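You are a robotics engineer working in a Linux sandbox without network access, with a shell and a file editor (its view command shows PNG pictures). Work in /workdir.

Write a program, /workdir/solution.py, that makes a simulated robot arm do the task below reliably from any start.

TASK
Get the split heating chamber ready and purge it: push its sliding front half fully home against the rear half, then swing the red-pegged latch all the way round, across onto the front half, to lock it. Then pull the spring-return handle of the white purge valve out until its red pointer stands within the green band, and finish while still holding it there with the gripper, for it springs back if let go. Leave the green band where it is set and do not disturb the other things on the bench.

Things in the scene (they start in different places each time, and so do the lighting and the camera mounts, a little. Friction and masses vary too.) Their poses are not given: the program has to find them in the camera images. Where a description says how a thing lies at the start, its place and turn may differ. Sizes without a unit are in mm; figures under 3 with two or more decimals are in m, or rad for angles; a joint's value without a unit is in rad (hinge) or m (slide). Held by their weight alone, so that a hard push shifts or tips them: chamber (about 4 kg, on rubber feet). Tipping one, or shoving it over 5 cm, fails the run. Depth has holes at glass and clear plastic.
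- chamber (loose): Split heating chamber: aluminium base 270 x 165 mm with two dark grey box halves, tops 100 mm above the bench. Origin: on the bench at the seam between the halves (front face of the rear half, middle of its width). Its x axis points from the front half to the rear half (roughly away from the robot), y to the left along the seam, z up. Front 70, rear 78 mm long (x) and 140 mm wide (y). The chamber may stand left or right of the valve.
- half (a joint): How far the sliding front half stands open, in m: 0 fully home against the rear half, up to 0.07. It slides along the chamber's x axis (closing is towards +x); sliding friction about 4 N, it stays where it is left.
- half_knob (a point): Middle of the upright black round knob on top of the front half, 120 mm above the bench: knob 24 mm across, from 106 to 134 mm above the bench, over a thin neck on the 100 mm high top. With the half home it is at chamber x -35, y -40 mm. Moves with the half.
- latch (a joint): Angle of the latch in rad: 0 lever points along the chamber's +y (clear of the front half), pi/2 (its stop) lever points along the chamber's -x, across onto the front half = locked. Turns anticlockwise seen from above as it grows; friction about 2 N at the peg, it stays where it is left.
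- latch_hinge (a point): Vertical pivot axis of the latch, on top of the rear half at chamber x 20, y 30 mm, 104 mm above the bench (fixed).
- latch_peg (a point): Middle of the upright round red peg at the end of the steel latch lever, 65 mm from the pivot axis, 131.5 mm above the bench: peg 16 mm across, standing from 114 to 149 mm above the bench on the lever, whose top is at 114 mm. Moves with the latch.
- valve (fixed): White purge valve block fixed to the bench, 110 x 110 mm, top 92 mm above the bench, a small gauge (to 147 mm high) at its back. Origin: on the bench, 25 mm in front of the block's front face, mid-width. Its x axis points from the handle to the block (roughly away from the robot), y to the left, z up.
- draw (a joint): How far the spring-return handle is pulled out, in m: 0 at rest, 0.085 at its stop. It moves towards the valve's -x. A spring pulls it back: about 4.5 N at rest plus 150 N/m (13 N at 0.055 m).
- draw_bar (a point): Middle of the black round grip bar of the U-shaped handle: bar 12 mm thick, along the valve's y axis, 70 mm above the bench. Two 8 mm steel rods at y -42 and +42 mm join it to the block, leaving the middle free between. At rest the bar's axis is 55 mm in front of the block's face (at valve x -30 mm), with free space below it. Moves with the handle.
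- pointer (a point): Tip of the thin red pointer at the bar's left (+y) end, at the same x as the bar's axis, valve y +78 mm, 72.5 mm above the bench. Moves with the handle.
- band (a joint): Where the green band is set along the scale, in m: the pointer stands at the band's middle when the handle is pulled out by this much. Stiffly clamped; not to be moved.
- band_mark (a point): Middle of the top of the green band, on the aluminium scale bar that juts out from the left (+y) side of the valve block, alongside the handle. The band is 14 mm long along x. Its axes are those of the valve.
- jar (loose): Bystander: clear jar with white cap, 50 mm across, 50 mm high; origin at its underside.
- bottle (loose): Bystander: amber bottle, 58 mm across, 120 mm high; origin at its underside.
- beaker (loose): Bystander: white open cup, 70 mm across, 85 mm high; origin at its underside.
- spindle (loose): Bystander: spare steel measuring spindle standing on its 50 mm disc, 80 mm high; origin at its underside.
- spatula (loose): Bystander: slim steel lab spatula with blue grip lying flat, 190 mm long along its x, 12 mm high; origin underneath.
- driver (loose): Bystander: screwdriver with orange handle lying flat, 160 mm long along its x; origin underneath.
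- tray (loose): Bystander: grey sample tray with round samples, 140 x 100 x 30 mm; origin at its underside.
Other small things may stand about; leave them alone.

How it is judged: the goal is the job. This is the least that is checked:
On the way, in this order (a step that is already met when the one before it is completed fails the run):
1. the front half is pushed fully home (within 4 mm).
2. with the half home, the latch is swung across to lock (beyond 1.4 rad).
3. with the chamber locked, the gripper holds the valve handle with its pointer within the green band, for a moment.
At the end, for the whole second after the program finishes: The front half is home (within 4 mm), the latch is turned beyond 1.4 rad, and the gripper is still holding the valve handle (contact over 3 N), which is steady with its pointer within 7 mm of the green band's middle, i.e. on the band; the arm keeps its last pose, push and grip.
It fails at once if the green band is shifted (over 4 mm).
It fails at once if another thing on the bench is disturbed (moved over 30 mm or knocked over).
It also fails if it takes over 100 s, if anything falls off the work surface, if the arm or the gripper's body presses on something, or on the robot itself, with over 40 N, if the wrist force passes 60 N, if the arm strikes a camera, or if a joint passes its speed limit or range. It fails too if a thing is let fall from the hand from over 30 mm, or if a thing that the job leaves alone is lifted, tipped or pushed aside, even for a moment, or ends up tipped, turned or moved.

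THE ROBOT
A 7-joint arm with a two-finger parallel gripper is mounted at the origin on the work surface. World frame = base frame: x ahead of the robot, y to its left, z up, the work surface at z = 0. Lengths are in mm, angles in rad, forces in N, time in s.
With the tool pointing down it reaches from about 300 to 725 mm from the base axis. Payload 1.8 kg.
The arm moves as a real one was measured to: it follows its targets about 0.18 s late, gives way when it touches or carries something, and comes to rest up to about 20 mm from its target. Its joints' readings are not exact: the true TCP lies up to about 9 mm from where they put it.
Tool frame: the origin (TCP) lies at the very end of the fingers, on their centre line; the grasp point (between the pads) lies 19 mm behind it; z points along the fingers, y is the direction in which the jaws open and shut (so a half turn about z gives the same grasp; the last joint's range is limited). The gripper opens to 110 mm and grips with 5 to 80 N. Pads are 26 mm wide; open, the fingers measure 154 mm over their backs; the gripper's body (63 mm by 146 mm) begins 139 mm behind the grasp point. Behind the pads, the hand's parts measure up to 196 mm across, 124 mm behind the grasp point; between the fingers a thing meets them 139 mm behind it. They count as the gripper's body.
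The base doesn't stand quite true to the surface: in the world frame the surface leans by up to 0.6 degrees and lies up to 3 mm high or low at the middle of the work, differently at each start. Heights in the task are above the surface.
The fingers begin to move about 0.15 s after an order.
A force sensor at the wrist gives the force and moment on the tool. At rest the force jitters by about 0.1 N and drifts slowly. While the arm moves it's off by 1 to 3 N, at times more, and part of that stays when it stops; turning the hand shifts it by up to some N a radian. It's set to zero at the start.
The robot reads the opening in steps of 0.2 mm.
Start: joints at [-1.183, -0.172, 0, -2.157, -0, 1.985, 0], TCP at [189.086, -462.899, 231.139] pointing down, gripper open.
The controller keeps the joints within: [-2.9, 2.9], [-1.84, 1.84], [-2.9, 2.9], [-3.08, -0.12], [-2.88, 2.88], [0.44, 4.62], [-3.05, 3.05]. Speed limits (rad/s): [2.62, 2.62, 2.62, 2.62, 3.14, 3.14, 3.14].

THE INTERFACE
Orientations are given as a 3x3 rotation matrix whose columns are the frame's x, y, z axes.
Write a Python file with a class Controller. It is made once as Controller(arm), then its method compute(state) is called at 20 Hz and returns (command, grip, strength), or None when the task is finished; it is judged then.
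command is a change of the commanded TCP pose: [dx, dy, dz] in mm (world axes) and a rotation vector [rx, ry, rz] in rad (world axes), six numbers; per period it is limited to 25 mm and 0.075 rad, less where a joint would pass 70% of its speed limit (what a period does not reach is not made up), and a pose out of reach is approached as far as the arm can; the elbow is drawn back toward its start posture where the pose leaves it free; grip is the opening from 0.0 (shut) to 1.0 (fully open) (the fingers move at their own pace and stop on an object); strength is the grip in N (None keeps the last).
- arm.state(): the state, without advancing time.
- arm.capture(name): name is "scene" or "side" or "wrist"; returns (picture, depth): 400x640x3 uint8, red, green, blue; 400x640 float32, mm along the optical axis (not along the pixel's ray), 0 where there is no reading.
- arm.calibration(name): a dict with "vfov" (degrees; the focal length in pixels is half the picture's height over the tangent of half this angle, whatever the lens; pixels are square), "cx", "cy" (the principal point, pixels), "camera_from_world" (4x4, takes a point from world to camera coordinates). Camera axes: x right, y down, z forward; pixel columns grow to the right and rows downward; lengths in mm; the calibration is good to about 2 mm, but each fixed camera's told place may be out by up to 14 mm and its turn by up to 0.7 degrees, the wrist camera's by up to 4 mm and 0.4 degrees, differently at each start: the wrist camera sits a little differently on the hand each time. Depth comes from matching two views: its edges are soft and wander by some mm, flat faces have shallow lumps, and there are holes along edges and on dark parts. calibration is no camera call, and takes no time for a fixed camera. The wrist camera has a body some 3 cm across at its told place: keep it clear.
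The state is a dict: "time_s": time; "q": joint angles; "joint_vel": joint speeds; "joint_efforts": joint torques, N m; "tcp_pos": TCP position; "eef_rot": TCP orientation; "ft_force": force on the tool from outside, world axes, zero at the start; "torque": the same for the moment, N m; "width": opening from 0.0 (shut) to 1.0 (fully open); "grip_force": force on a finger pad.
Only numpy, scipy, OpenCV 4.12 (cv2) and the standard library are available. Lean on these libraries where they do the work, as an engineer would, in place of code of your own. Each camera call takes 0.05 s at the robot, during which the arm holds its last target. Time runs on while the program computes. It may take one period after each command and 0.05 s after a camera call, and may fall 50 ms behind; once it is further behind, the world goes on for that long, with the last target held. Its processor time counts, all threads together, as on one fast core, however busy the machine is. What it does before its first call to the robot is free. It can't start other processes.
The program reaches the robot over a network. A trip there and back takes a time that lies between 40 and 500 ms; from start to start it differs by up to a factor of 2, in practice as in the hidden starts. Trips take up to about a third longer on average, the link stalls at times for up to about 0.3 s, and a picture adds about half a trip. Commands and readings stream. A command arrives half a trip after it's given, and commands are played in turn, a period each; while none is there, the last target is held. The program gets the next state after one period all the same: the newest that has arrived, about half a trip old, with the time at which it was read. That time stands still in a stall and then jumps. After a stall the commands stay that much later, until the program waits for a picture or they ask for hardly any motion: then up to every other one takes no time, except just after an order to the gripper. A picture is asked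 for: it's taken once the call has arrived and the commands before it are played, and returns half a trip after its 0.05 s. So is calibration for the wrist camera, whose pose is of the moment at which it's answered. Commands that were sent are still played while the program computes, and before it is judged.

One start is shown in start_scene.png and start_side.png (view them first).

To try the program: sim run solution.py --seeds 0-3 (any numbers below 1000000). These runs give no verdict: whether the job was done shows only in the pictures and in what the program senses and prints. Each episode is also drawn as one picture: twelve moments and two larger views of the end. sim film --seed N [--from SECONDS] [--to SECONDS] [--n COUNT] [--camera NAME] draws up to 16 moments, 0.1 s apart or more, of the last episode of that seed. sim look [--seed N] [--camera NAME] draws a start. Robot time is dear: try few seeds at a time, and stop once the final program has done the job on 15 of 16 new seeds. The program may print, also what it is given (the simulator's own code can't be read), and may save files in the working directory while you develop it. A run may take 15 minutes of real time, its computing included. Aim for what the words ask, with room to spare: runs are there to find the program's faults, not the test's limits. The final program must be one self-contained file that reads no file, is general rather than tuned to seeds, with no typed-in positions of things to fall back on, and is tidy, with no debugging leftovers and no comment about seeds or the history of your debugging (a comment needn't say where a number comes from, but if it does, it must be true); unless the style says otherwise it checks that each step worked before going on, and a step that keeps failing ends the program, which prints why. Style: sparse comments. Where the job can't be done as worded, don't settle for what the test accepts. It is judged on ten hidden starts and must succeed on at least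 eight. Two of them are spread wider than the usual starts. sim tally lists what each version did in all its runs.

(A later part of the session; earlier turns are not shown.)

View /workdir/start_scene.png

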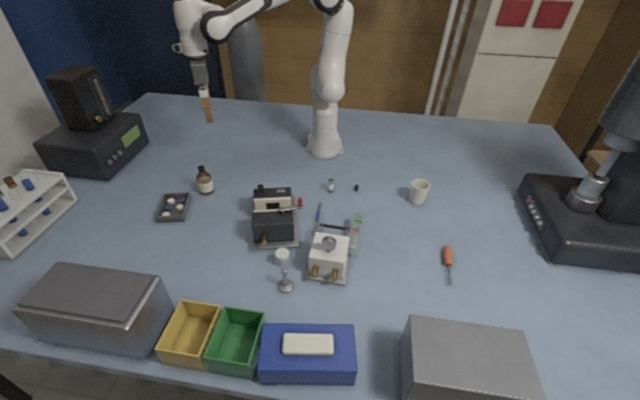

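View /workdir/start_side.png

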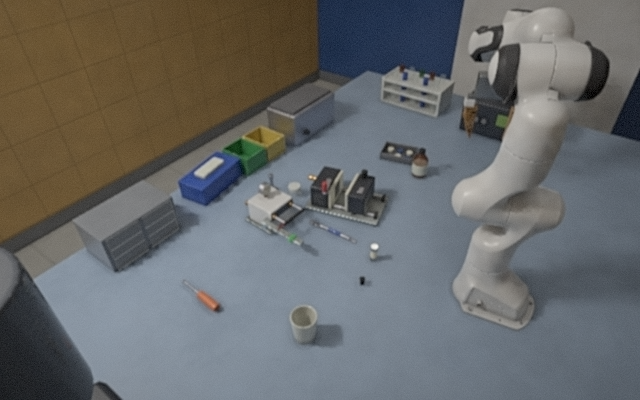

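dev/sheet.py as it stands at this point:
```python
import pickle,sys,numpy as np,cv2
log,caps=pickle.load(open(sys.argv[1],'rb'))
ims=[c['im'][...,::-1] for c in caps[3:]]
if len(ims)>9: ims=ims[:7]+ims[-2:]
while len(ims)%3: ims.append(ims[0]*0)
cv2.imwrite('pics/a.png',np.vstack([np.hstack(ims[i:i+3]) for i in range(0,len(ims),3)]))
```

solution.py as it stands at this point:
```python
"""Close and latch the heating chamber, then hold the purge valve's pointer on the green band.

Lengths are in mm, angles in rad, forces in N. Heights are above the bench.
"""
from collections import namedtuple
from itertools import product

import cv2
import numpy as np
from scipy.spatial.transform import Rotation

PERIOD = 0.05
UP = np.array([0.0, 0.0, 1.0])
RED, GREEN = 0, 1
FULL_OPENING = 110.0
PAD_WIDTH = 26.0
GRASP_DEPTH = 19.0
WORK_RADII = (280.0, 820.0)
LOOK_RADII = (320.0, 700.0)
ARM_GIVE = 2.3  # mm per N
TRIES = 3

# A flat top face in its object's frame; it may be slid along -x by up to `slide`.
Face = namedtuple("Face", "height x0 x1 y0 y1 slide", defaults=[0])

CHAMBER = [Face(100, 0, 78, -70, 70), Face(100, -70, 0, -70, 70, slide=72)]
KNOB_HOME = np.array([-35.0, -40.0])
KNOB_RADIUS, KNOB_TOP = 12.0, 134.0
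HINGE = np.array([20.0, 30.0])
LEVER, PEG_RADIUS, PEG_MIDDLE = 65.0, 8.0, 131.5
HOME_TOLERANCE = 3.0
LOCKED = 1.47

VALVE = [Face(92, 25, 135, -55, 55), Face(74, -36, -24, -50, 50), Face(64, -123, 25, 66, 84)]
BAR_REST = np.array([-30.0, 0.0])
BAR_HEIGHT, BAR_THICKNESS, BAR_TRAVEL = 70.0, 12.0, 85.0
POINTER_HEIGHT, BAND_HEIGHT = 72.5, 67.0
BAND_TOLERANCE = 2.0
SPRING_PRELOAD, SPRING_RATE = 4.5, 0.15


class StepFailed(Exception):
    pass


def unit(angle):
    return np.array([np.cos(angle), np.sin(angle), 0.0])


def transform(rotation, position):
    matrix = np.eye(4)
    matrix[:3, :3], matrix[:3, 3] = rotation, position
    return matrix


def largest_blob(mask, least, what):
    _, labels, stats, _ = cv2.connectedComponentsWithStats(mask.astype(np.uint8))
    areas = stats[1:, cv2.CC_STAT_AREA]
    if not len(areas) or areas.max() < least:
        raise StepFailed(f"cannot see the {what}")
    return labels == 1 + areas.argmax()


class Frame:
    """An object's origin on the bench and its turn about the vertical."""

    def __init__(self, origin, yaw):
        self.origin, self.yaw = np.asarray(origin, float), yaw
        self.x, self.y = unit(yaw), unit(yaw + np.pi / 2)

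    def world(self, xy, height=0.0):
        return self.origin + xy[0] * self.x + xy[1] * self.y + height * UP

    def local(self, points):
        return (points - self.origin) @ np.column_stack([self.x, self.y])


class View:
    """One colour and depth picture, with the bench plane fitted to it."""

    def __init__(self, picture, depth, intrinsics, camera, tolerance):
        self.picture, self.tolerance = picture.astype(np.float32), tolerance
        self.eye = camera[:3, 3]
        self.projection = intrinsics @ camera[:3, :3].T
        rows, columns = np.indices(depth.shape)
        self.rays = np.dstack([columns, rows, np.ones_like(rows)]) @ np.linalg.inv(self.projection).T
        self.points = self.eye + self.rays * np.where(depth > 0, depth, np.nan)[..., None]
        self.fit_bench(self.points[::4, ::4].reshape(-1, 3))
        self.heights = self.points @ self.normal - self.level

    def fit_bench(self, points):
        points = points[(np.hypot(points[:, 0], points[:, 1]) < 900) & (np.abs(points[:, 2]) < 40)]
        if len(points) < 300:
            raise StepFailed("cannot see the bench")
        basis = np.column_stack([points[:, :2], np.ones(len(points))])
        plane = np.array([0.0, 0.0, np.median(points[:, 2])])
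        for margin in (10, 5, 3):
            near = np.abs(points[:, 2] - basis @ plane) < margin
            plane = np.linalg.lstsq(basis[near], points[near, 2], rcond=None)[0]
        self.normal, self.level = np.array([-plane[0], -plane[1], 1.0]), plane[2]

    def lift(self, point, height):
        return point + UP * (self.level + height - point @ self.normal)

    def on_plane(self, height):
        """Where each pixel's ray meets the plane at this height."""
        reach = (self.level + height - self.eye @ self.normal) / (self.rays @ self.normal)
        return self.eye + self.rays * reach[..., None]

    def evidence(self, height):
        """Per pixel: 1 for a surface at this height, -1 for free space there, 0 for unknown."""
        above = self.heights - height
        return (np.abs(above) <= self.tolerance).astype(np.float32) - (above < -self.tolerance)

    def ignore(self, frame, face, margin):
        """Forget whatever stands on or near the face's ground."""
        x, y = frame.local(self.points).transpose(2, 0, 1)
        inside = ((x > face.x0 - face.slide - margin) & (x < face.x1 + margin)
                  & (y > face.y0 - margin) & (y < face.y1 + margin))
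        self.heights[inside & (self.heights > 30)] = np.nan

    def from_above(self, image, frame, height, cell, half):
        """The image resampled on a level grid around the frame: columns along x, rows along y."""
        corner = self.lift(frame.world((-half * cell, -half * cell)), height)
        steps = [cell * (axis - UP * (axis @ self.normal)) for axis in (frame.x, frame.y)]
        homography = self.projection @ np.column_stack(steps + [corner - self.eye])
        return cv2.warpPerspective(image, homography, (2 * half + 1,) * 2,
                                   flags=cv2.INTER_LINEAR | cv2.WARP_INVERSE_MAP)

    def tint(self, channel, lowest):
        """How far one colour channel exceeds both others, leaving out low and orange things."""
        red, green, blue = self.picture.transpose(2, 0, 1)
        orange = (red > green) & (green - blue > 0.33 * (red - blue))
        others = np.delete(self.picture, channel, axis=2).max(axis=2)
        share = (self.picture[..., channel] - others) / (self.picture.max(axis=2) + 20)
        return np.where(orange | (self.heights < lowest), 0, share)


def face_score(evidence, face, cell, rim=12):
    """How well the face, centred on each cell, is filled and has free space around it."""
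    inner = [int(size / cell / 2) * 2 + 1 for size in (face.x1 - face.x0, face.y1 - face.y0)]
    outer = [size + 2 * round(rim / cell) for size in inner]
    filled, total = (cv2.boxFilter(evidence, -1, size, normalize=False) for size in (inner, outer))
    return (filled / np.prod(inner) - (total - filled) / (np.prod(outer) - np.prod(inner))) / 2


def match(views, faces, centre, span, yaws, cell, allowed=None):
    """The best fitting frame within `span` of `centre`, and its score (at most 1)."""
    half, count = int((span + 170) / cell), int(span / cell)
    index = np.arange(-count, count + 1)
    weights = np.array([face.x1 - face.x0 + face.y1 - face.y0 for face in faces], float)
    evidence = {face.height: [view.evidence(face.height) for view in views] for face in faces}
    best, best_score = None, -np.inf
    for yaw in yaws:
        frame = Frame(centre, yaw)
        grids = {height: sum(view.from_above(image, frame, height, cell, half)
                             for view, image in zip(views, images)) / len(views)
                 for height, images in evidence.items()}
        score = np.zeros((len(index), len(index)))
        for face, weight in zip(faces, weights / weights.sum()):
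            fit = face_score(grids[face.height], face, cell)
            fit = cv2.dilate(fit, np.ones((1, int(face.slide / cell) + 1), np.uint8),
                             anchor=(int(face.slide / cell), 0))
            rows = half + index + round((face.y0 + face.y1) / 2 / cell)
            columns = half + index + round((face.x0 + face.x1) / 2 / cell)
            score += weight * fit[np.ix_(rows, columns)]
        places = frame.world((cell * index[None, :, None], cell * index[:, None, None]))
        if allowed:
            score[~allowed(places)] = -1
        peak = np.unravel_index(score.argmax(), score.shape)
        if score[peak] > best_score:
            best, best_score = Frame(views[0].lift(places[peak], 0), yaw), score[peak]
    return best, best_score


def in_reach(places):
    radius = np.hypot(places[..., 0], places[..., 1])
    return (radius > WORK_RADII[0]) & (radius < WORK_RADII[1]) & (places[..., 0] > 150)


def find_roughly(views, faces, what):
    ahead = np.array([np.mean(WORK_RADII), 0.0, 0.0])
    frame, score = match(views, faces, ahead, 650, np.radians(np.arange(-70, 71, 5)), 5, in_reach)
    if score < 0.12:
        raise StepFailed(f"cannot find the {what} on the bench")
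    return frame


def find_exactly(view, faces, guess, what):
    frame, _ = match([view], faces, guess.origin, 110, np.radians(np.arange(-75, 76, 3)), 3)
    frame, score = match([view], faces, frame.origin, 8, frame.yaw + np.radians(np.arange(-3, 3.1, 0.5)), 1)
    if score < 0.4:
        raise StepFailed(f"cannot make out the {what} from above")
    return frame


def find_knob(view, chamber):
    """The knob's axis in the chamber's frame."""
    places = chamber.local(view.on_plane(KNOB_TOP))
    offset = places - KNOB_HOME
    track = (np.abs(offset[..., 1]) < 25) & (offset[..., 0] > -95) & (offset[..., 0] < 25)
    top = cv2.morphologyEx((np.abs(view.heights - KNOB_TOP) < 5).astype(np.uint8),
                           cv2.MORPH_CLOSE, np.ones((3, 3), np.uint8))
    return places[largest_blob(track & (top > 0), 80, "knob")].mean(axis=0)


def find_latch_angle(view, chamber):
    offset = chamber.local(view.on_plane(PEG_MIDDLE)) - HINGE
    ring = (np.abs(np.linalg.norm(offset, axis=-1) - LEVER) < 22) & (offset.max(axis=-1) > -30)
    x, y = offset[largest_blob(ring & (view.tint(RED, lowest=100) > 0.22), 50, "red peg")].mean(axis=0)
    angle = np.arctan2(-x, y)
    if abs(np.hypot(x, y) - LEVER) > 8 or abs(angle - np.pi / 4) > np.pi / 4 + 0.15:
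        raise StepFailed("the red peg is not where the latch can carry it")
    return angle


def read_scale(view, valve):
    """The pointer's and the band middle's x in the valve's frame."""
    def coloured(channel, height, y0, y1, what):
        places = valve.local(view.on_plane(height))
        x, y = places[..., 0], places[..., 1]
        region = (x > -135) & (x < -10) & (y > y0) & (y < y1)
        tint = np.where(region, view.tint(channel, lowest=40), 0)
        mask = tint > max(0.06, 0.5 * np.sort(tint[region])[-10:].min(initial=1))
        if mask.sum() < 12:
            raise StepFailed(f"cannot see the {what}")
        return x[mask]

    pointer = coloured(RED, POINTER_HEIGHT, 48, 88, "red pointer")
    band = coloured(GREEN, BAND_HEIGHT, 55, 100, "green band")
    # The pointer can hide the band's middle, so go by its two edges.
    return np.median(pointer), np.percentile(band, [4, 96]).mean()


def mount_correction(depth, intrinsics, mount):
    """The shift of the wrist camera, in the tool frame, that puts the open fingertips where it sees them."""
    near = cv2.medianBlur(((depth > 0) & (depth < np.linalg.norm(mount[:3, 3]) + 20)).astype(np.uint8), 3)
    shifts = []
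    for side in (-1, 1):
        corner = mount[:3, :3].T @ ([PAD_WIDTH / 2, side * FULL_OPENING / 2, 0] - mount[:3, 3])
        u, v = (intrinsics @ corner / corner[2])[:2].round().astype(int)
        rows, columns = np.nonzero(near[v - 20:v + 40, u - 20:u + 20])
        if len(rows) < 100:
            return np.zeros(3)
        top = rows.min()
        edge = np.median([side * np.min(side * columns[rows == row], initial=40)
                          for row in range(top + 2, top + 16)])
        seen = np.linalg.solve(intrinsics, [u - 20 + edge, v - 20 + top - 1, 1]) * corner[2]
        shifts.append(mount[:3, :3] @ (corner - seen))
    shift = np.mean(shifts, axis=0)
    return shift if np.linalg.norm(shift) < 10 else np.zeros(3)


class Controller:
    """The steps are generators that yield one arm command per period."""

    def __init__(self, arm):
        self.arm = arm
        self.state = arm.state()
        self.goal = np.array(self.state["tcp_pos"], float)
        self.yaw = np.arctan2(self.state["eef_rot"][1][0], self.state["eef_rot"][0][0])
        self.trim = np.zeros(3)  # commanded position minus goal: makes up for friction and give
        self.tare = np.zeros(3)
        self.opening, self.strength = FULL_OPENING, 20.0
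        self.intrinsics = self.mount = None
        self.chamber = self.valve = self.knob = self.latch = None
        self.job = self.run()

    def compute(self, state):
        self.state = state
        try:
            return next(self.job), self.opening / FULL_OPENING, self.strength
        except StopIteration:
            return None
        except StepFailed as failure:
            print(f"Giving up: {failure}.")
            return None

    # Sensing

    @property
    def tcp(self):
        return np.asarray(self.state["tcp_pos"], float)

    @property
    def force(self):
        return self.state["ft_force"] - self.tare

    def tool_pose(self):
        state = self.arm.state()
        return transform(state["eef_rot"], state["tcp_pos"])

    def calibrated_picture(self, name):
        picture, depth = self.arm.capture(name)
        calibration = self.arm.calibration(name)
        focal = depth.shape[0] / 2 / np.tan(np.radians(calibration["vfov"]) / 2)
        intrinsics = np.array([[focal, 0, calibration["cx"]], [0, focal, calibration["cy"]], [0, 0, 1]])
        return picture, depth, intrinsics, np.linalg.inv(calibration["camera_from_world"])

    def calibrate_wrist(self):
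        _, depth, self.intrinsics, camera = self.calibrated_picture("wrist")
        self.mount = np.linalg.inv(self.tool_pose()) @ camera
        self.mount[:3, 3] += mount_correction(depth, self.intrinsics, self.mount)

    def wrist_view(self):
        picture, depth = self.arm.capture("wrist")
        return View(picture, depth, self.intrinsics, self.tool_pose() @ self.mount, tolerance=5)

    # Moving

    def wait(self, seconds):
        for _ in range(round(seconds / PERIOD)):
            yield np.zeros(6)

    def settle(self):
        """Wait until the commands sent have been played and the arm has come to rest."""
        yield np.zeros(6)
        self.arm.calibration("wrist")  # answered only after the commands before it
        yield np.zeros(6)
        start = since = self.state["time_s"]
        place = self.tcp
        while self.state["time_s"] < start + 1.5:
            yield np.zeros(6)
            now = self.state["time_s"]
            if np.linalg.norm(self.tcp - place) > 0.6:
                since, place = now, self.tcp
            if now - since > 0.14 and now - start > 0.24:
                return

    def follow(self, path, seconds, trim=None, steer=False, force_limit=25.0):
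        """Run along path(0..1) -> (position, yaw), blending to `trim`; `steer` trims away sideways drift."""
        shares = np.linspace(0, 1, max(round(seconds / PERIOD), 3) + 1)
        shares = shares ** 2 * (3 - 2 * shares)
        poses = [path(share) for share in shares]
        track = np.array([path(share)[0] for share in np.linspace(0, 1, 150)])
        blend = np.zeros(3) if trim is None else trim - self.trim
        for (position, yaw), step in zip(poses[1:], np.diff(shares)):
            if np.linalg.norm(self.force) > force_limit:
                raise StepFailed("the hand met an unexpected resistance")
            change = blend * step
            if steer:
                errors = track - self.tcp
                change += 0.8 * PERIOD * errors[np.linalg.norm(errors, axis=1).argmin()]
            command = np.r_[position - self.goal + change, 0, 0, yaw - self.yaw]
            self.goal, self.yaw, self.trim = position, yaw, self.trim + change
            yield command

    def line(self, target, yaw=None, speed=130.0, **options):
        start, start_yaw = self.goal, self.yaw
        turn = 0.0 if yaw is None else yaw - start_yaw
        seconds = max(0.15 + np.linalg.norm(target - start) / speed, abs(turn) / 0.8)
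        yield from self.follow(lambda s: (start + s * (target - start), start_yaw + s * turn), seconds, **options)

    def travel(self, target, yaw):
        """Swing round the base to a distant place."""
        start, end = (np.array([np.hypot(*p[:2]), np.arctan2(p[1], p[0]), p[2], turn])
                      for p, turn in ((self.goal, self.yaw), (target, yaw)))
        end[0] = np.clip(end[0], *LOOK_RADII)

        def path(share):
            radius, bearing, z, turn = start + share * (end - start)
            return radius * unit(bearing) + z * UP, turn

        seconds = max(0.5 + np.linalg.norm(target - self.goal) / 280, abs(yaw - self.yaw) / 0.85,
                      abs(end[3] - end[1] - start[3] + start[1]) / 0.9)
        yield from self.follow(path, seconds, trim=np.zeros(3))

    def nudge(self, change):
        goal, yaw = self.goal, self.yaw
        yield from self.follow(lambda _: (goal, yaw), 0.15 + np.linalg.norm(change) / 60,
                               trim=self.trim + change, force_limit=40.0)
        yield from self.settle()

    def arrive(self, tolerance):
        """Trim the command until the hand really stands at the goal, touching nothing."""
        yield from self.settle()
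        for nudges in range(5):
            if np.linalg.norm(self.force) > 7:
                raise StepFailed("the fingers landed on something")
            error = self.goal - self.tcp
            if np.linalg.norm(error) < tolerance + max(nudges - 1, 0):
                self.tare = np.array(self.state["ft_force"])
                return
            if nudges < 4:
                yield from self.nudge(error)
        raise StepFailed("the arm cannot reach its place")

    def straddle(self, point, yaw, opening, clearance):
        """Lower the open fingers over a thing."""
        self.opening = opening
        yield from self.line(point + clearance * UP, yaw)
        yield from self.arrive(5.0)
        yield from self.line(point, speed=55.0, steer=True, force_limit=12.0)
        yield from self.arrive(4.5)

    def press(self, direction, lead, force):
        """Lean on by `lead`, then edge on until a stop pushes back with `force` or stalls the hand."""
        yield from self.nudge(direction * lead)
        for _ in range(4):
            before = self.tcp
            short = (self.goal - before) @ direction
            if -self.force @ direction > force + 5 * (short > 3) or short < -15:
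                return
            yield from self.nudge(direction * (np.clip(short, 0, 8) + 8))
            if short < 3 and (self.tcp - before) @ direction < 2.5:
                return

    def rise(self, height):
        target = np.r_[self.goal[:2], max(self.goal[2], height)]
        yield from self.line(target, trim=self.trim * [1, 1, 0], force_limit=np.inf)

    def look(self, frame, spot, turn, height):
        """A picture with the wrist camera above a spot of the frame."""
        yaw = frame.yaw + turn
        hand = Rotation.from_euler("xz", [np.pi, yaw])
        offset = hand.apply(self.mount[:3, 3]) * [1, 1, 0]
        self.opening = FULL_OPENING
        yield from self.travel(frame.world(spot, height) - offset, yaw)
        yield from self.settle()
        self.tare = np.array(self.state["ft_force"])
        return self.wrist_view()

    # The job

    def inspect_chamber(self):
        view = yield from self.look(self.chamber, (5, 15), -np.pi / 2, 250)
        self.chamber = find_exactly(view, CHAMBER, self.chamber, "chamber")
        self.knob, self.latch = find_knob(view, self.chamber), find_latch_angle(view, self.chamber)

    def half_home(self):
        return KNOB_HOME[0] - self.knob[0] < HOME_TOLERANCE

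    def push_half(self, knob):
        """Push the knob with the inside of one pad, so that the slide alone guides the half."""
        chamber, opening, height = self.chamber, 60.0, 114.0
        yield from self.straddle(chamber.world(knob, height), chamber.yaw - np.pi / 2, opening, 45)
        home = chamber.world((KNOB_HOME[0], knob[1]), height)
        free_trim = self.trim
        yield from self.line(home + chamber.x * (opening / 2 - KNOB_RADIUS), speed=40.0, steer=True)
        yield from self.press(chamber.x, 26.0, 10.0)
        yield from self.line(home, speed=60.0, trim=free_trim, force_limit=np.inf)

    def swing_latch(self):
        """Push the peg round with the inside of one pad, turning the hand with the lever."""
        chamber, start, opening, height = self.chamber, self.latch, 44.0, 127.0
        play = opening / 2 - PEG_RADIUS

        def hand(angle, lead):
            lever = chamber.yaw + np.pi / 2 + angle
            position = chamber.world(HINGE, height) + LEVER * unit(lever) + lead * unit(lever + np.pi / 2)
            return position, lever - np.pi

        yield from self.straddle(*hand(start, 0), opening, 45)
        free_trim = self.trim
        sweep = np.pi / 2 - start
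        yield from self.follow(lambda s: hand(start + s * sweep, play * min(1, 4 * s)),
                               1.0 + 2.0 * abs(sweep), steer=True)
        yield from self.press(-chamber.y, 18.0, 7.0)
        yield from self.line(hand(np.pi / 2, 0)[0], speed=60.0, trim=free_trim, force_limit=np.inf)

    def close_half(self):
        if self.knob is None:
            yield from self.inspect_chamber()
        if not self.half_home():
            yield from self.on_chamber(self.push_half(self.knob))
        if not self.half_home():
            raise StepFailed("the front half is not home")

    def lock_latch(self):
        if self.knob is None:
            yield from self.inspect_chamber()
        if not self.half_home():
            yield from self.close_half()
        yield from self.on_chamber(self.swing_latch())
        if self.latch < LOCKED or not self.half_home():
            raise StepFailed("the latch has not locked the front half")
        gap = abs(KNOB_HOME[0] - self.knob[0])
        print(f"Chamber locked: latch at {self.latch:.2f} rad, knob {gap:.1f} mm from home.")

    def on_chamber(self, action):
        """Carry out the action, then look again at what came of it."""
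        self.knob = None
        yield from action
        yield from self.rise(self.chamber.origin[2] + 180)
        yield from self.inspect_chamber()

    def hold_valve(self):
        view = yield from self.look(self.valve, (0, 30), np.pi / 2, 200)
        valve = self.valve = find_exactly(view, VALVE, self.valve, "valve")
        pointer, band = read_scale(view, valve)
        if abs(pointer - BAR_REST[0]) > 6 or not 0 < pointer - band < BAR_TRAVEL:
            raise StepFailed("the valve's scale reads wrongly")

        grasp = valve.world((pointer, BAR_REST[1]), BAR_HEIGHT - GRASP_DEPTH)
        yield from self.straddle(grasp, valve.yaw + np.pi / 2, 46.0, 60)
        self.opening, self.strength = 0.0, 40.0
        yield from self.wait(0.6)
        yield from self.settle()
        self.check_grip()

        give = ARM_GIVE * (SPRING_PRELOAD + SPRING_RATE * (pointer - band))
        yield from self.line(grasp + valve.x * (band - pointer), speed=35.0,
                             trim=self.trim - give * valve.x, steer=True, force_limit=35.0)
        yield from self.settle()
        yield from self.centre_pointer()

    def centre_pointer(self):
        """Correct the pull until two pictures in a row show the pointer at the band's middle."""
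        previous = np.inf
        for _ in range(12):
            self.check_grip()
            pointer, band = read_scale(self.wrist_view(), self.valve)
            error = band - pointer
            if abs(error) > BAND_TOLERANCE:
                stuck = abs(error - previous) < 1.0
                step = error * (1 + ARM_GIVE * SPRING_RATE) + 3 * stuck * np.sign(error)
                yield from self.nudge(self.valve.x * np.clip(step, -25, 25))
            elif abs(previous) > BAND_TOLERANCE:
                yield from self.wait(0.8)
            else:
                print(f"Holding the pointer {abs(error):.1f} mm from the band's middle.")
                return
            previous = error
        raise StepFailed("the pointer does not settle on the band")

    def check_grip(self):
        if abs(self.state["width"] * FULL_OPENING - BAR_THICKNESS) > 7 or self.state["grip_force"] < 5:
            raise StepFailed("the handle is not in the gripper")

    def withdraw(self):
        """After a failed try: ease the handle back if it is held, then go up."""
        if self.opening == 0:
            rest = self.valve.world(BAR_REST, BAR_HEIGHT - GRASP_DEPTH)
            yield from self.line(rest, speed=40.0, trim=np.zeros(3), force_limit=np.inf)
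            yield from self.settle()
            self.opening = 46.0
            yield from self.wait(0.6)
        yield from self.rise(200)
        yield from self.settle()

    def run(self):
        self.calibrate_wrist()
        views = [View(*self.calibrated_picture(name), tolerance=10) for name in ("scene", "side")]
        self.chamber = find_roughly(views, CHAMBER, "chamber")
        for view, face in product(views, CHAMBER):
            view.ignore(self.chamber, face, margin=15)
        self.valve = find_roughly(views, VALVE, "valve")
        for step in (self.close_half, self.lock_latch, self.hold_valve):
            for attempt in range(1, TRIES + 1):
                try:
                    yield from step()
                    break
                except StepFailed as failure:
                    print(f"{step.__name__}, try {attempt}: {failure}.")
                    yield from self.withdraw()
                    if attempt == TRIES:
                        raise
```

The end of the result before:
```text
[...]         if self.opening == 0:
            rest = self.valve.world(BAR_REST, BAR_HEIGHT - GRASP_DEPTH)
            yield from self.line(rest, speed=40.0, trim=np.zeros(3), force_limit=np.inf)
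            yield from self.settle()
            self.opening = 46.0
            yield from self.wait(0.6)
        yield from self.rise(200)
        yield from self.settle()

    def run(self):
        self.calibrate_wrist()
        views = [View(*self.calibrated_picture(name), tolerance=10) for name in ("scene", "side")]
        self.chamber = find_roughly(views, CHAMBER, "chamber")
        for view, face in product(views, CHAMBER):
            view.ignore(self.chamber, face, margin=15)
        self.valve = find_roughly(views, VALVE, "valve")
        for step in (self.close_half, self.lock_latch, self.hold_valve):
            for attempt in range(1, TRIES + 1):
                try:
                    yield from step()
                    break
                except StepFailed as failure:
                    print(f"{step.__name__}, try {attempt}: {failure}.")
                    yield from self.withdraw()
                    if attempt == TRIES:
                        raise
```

```bash
cd /workdir; python3 - <<'E'
s=open('solution.py').read()
def rep(a,b):
    global s
    assert s.count(a)==1,a
    s=s.replace(a,b)
rep("TRIES = 3\n","LOOK_SHIFTS = (0.0, -30.0, 25.0)  # one per try at a step, so that a retry sees past glare\n")
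rep("        self.job = self.run()","        self.look_shift = 0.0\n        self.job = self.run()")
rep("frame.world(spot, height) - offset, yaw","frame.world(spot, height) + self.look_shift * frame.x - offset, yaw")
rep("""            for attempt in range(1, TRIES + 1):
""","""            for attempt, shift in enumerate(LOOK_SHIFTS, 1):
                self.look_shift = shift
""")
rep("attempt == TRIES","attempt == len(LOOK_SHIFTS)")
open('solution.py','w').write(s)
E
sim run solution.py --seeds 200-203; sim run solution.py --seeds 204-207
```

```text
seed 200: ran (54.0 s, 1.57 s of it while the program computed)
  peaks (forces smoothed over 0.04 s; joint_speed as a share of its limit): {'wrist_N': 12.39, 'joint_speed': 0.43}
  printed:
    Chamber locked: latch at 1.55 rad, knob 1.0 mm from home.
    Holding the pointer 0.3 mm from the band's middle.
seed 201: ran (49.75 s, 1.43 s of it while the program computed)
  peaks (forces smoothed over 0.04 s; joint_speed as a share of its limit): {'wrist_N': 13.39, 'joint_speed': 0.43}
  printed:
    Chamber locked: latch at 1.57 rad, knob 0.7 mm from home.
    Holding the pointer 1.7 mm from the band's middle.
seed 202: ran (53.7 s, 1.69 s of it while the program computed)
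  peaks (forces smoothed over 0.04 s; joint_speed as a share of its limit): {'wrist_N': 13.7, 'joint_speed': 0.43}
  printed:
    Chamber locked: latch at 1.58 rad, knob 0.5 mm from home.
    Holding the pointer 0.2 mm from the band's middle.
seed 203: ran (50.88 s, 1.31 s of it while the program computed)
  peaks (forces smoothed over 0.04 s; joint_speed as a share of its limit): {'wrist_N': 10.64, 'joint_speed': 0.43}
  printed:
    Chamber locked: latch at 1.56 rad, knob 0.6 mm from home.
    Holding the pointer 0.8 mm from the band's middle.
seed 200 drawn, picture: /workdir/pics/film_31_200.png
seed 201 drawn, picture: /workdir/pics/film_31_201.png
seed 202 drawn, picture: /workdir/pics/film_31_202.png
seed 203 drawn, picture: /workdir/pics/film_31_203.png
4 run
seed 204: ran (49.18 s, 1.82 s of it while the program computed)
  peaks (forces smoothed over 0.04 s; joint_speed as a share of its limit): {'wrist_N': 11.26, 'joint_speed': 0.43}
  printed:
    Chamber locked: latch at 1.57 rad, knob 0.3 mm from home.
    Holding the pointer 1.4 mm from the band's middle.
seed 205: ran (55.1 s, 1.52 s of it while the program computed)
  peaks (forces smoothed over 0.04 s; joint_speed as a share of its limit): {'wrist_N': 13.66, 'joint_speed': 0.43}
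  printed:
    Chamber locked: latch at 1.57 rad, knob 0.6 mm from home.
    Holding the pointer 1.4 mm from the band's middle.
seed 206: ran (58.88 s, 1.43 s of it while the program computed)
  peaks (forces smoothed over 0.04 s; joint_speed as a share of its limit): {'wrist_N': 14.68, 'joint_speed': 0.42}
  printed:
    Chamber locked: latch at 1.56 rad, knob 0.4 mm from home.
    Holding the pointer 0.5 mm from the band's middle.
seed 207: ran (51.01 s, 1.47 s of it while the program computed)
  peaks (forces smoothed over 0.04 s; joint_speed as a share of its limit): {'wrist_N': 12.91, 'joint_speed': 0.43}
  printed:
    Chamber locked: latch at 1.58 rad, knob 0.4 mm from home.
    Holding the pointer 0.2 mm from the band's middle.
seed 204 drawn, picture: /workdir/pics/film_35_204.png
seed 205 drawn, picture: /workdir/pics/film_35_205.png
seed 206 drawn, picture: /workdir/pics/film_35_206.png
seed 207 drawn, picture: /workdir/pics/film_35_207.png
4 run
```

```bash
cd /workdir; cat > dev/ends.py <<'E'
import sys,glob,cv2,numpy as np
t=[]
for s in range(int(sys.argv[1]),int(sys.argv[2])+1):
    im=cv2.imread(glob.glob(f'pics/film_*_{s}.png')[0]);e=im[675:]
    a=np.hstack([cv2.resize(e[90:270,230:450],(330,270)),cv2.resize(e[130:340,720:1120],(514,270),interpolation=cv2.INTER_CUBIC)]);cv2.putText(a,str(s),(5,20),0,.7,(0,255,255),2);t.append(a)
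cv2.imwrite('pics/a.png',np.vstack([np.hstack(t[i:i+2]) for i in range(0,len(t),2)]))
E
python3 dev/ends.py 200 207
```

View /workdir/pics/a.png

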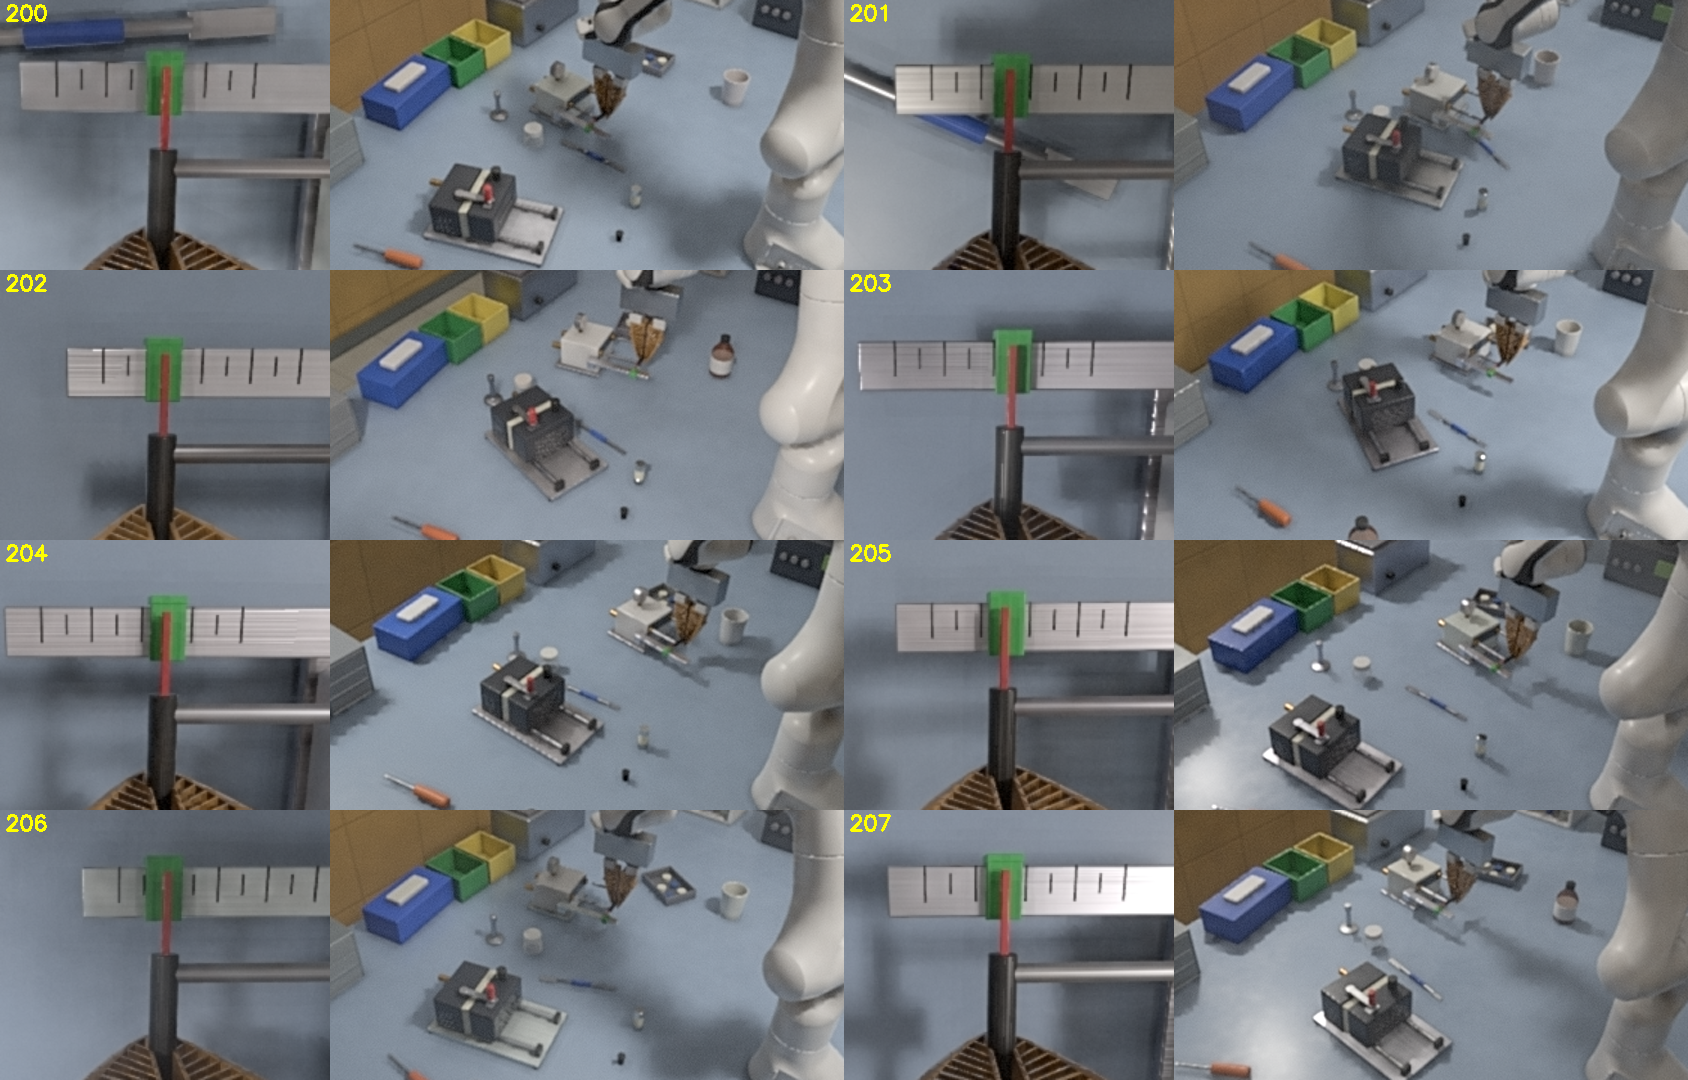

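```bash
cd /workdir; sim run solution.py --seeds 208-211 | grep -v drawn; sim run solution.py --seeds 212-215 | grep -v drawn; python3 dev/ends.py 208 215
python3 - <<'E'
import glob,cv2,numpy as np
t=[]
for s in range(200,216):
    im=cv2.imread(glob.glob(f'/workdir/pics/film_*_{s}.png')[0])
    t.append(cv2.resize(np.hstack([im[60:190,30:270],im[510:640,930:1170]]),None,fx=1.3,fy=1.3,interpolation=cv2.INTER_CUBIC))
t+= [t[0]*0]*2
cv2.imwrite('/workdir/pics/b.png',np.vstack([np.hstack(t[i:i+3]) for i in range(0,18,3)]))
E
```

View /workdir/pics/a.png

View /workdir/pics/b.png

```text
seed 208: ran (55.3 s, 1.4 s of it while the program computed)
  peaks (forces smoothed over 0.04 s; joint_speed as a share of its limit): {'wrist_N': 14.79, 'joint_speed': 0.43}
  printed:
    Chamber locked: latch at 1.57 rad, knob 1.6 mm from home.
    Holding the pointer 1.9 mm from the band's middle.
seed 209: ran (49.34 s, 1.35 s of it while the program computed)
  peaks (forces smoothed over 0.04 s; joint_speed as a share of its limit): {'wrist_N': 14.96, 'joint_speed': 0.43}
  printed:
    Chamber locked: latch at 1.57 rad, knob 0.4 mm from home.
    Holding the pointer 0.1 mm from the band's middle.
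seed 210: ran (54.23 s, 1.56 s of it while the program computed)
  peaks (forces smoothed over 0.04 s; joint_speed as a share of its limit): {'wrist_N': 15.21, 'joint_speed': 0.42}
  printed:
    Chamber locked: latch at 1.56 rad, knob 0.7 mm from home.
    Holding the pointer 0.3 mm from the band's middle.
seed 211: ran (51.69 s, 1.38 s of it while the program computed)
  peaks (forces smoothed over 0.04 s; joint_speed as a share of its limit): {'wrist_N': 10.79, 'joint_speed': 0.43}
  printed:
    Chamber locked: latch at 1.57 rad, knob 0.7 mm from home.
    Holding the pointer 1.1 mm from the band's middle.
4 run
seed 212: ran (50.96 s, 1.31 s of it while the program computed)
  peaks (forces smoothed over 0.04 s; joint_speed as a share of its limit): {'wrist_N': 15.21, 'joint_speed': 0.43}
  printed:
    Chamber locked: latch at 1.56 rad, knob 0.9 mm from home.
    Holding the pointer 0.4 mm from the band's middle.
seed 213: ran (46.88 s, 1.35 s of it while the program computed)
  peaks (forces smoothed over 0.04 s; joint_speed as a share of its limit): {'wrist_N': 14.35, 'joint_speed': 0.42}
  printed:
    Chamber locked: latch at 1.57 rad, knob 0.7 mm from home.
    Holding the pointer 0.2 mm from the band's middle.
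seed 214: ran (55.07 s, 1.52 s of it while the program computed)
  peaks (forces smoothed over 0.04 s; joint_speed as a share of its limit): {'wrist_N': 11.39, 'joint_speed': 0.43}
  printed:
    Chamber locked: latch at 1.56 rad, knob 0.1 mm from home.
    Holding the pointer 1.2 mm from the band's middle.
seed 215: ran (51.75 s, 1.52 s of it while the program computed)
  peaks (forces smoothed over 0.04 s; joint_speed as a share of its limit): {'wrist_N': 11.1, 'joint_speed': 0.43}
  printed:
    Chamber locked: latch at 1.57 rad, knob 0.6 mm from home.
    Holding the pointer 1.5 mm from the band's middle.
4 run
```

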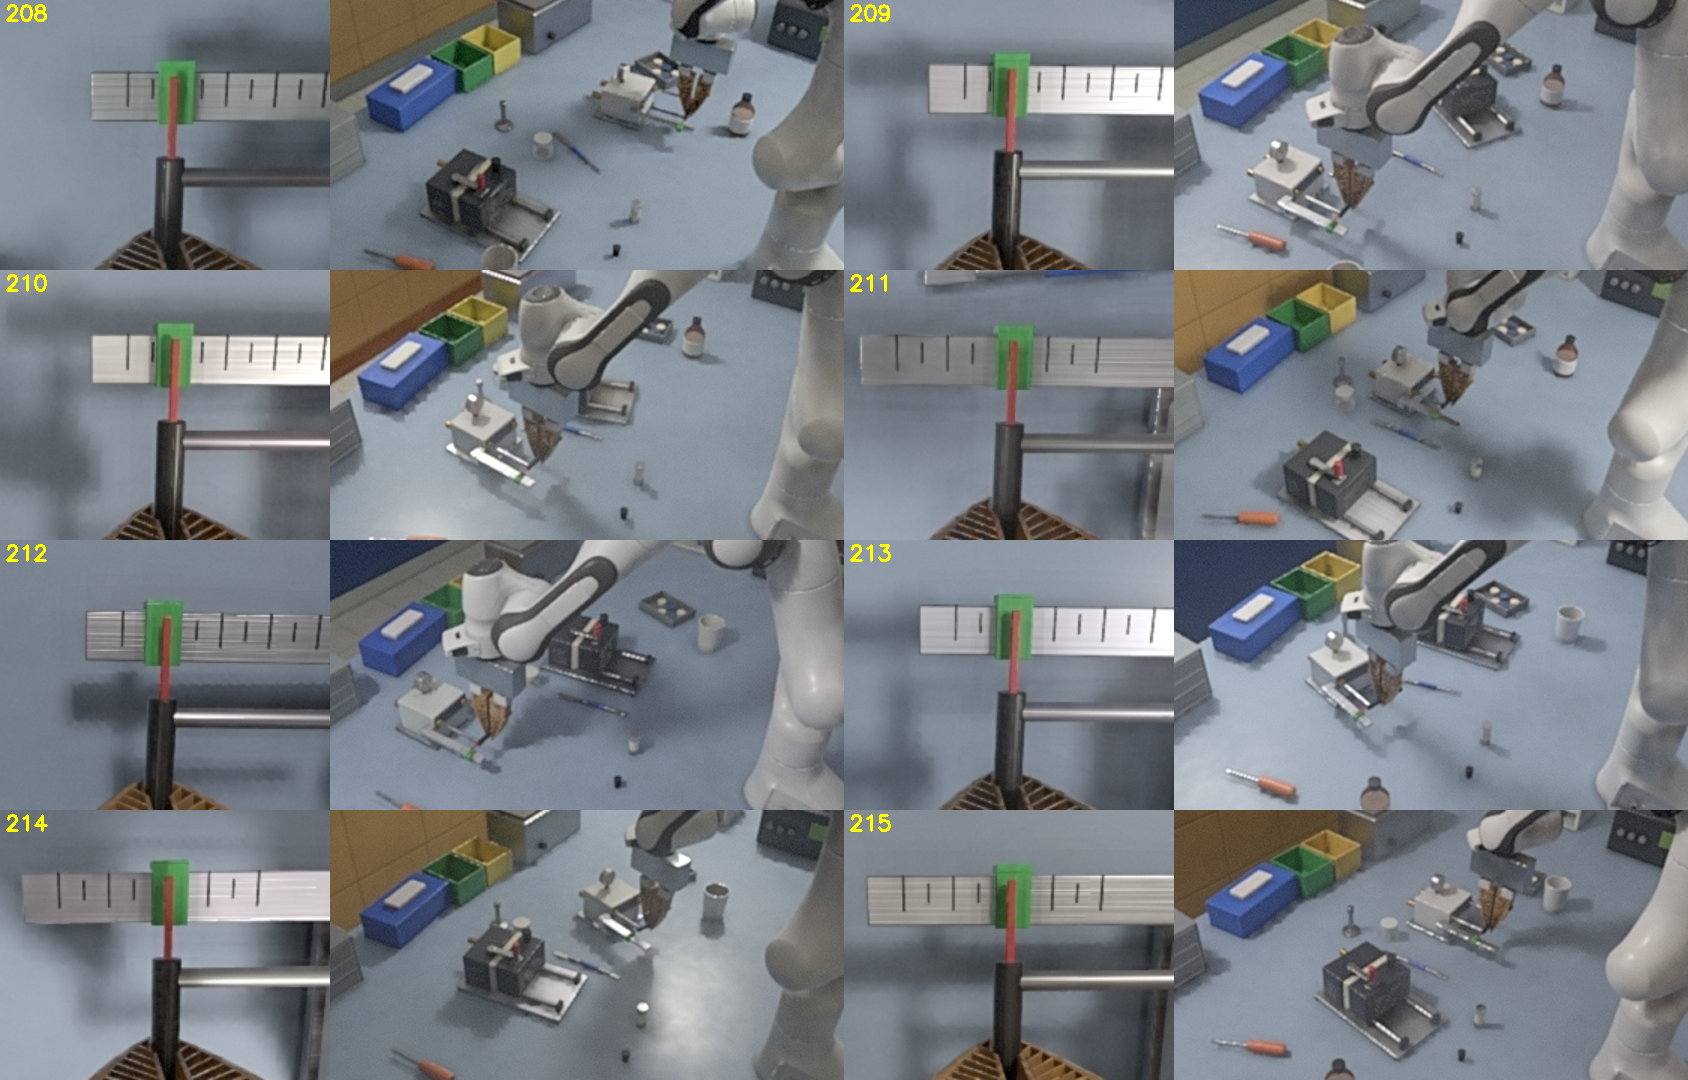

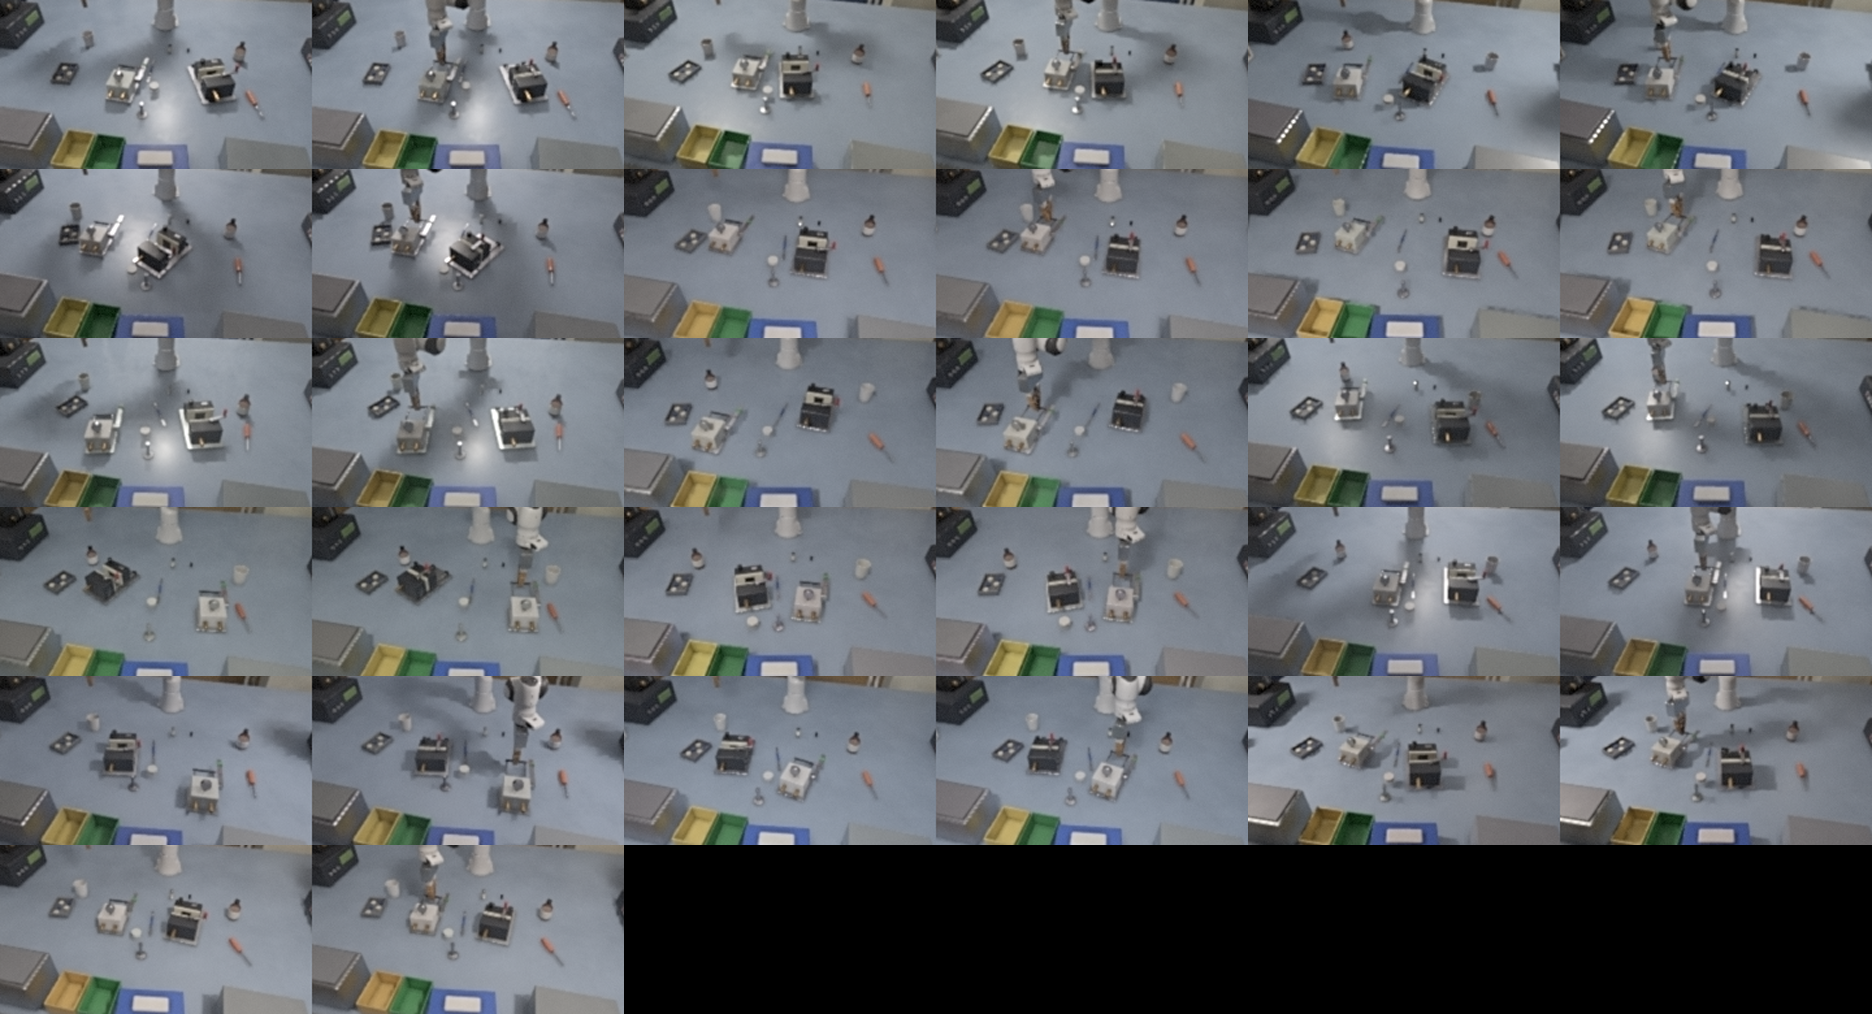

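```bash
cd /workdir; sim tally; grep -nE "open\(|seed|pickle" solution.py; rm -rf __pycache__
```

```text
version 1, dev/probe1.py: 1 runs, on seeds 1; peak wrist force 1 N, highest fall 0 mm, largest shift of a thing to be left alone 0 mm
version 2, dev/logged.py: 1 runs, on seeds 1; peak wrist force 1 N, highest fall 0 mm, largest shift of a thing to be left alone 0 mm
version 3, dev/logged.py: 1 runs, on seeds 1; peak wrist force 13 N, highest fall 0 mm, largest shift of a thing to be left alone 0 mm
version 4, dev/logged.py: 4 runs, on seeds 2-5; peak wrist force 46 N, highest fall 0 mm, largest shift of a thing to be left alone 0 mm
version 5, dev/logged.py: 4 runs, on seeds 2,6-8; peak wrist force 15 N, highest fall 0 mm, largest shift of a thing to be left alone 0 mm
version 6, dev/snap.py: 16 runs, on seeds 100-115; peak wrist force 0 N, highest fall 0 mm, largest shift of a thing to be left alone 0 mm
version 7, solution.py as it stands: 16 runs, on seeds 200-215; peak wrist force 15 N, highest fall 0 mm, largest shift of a thing to be left alone 0 mm
```

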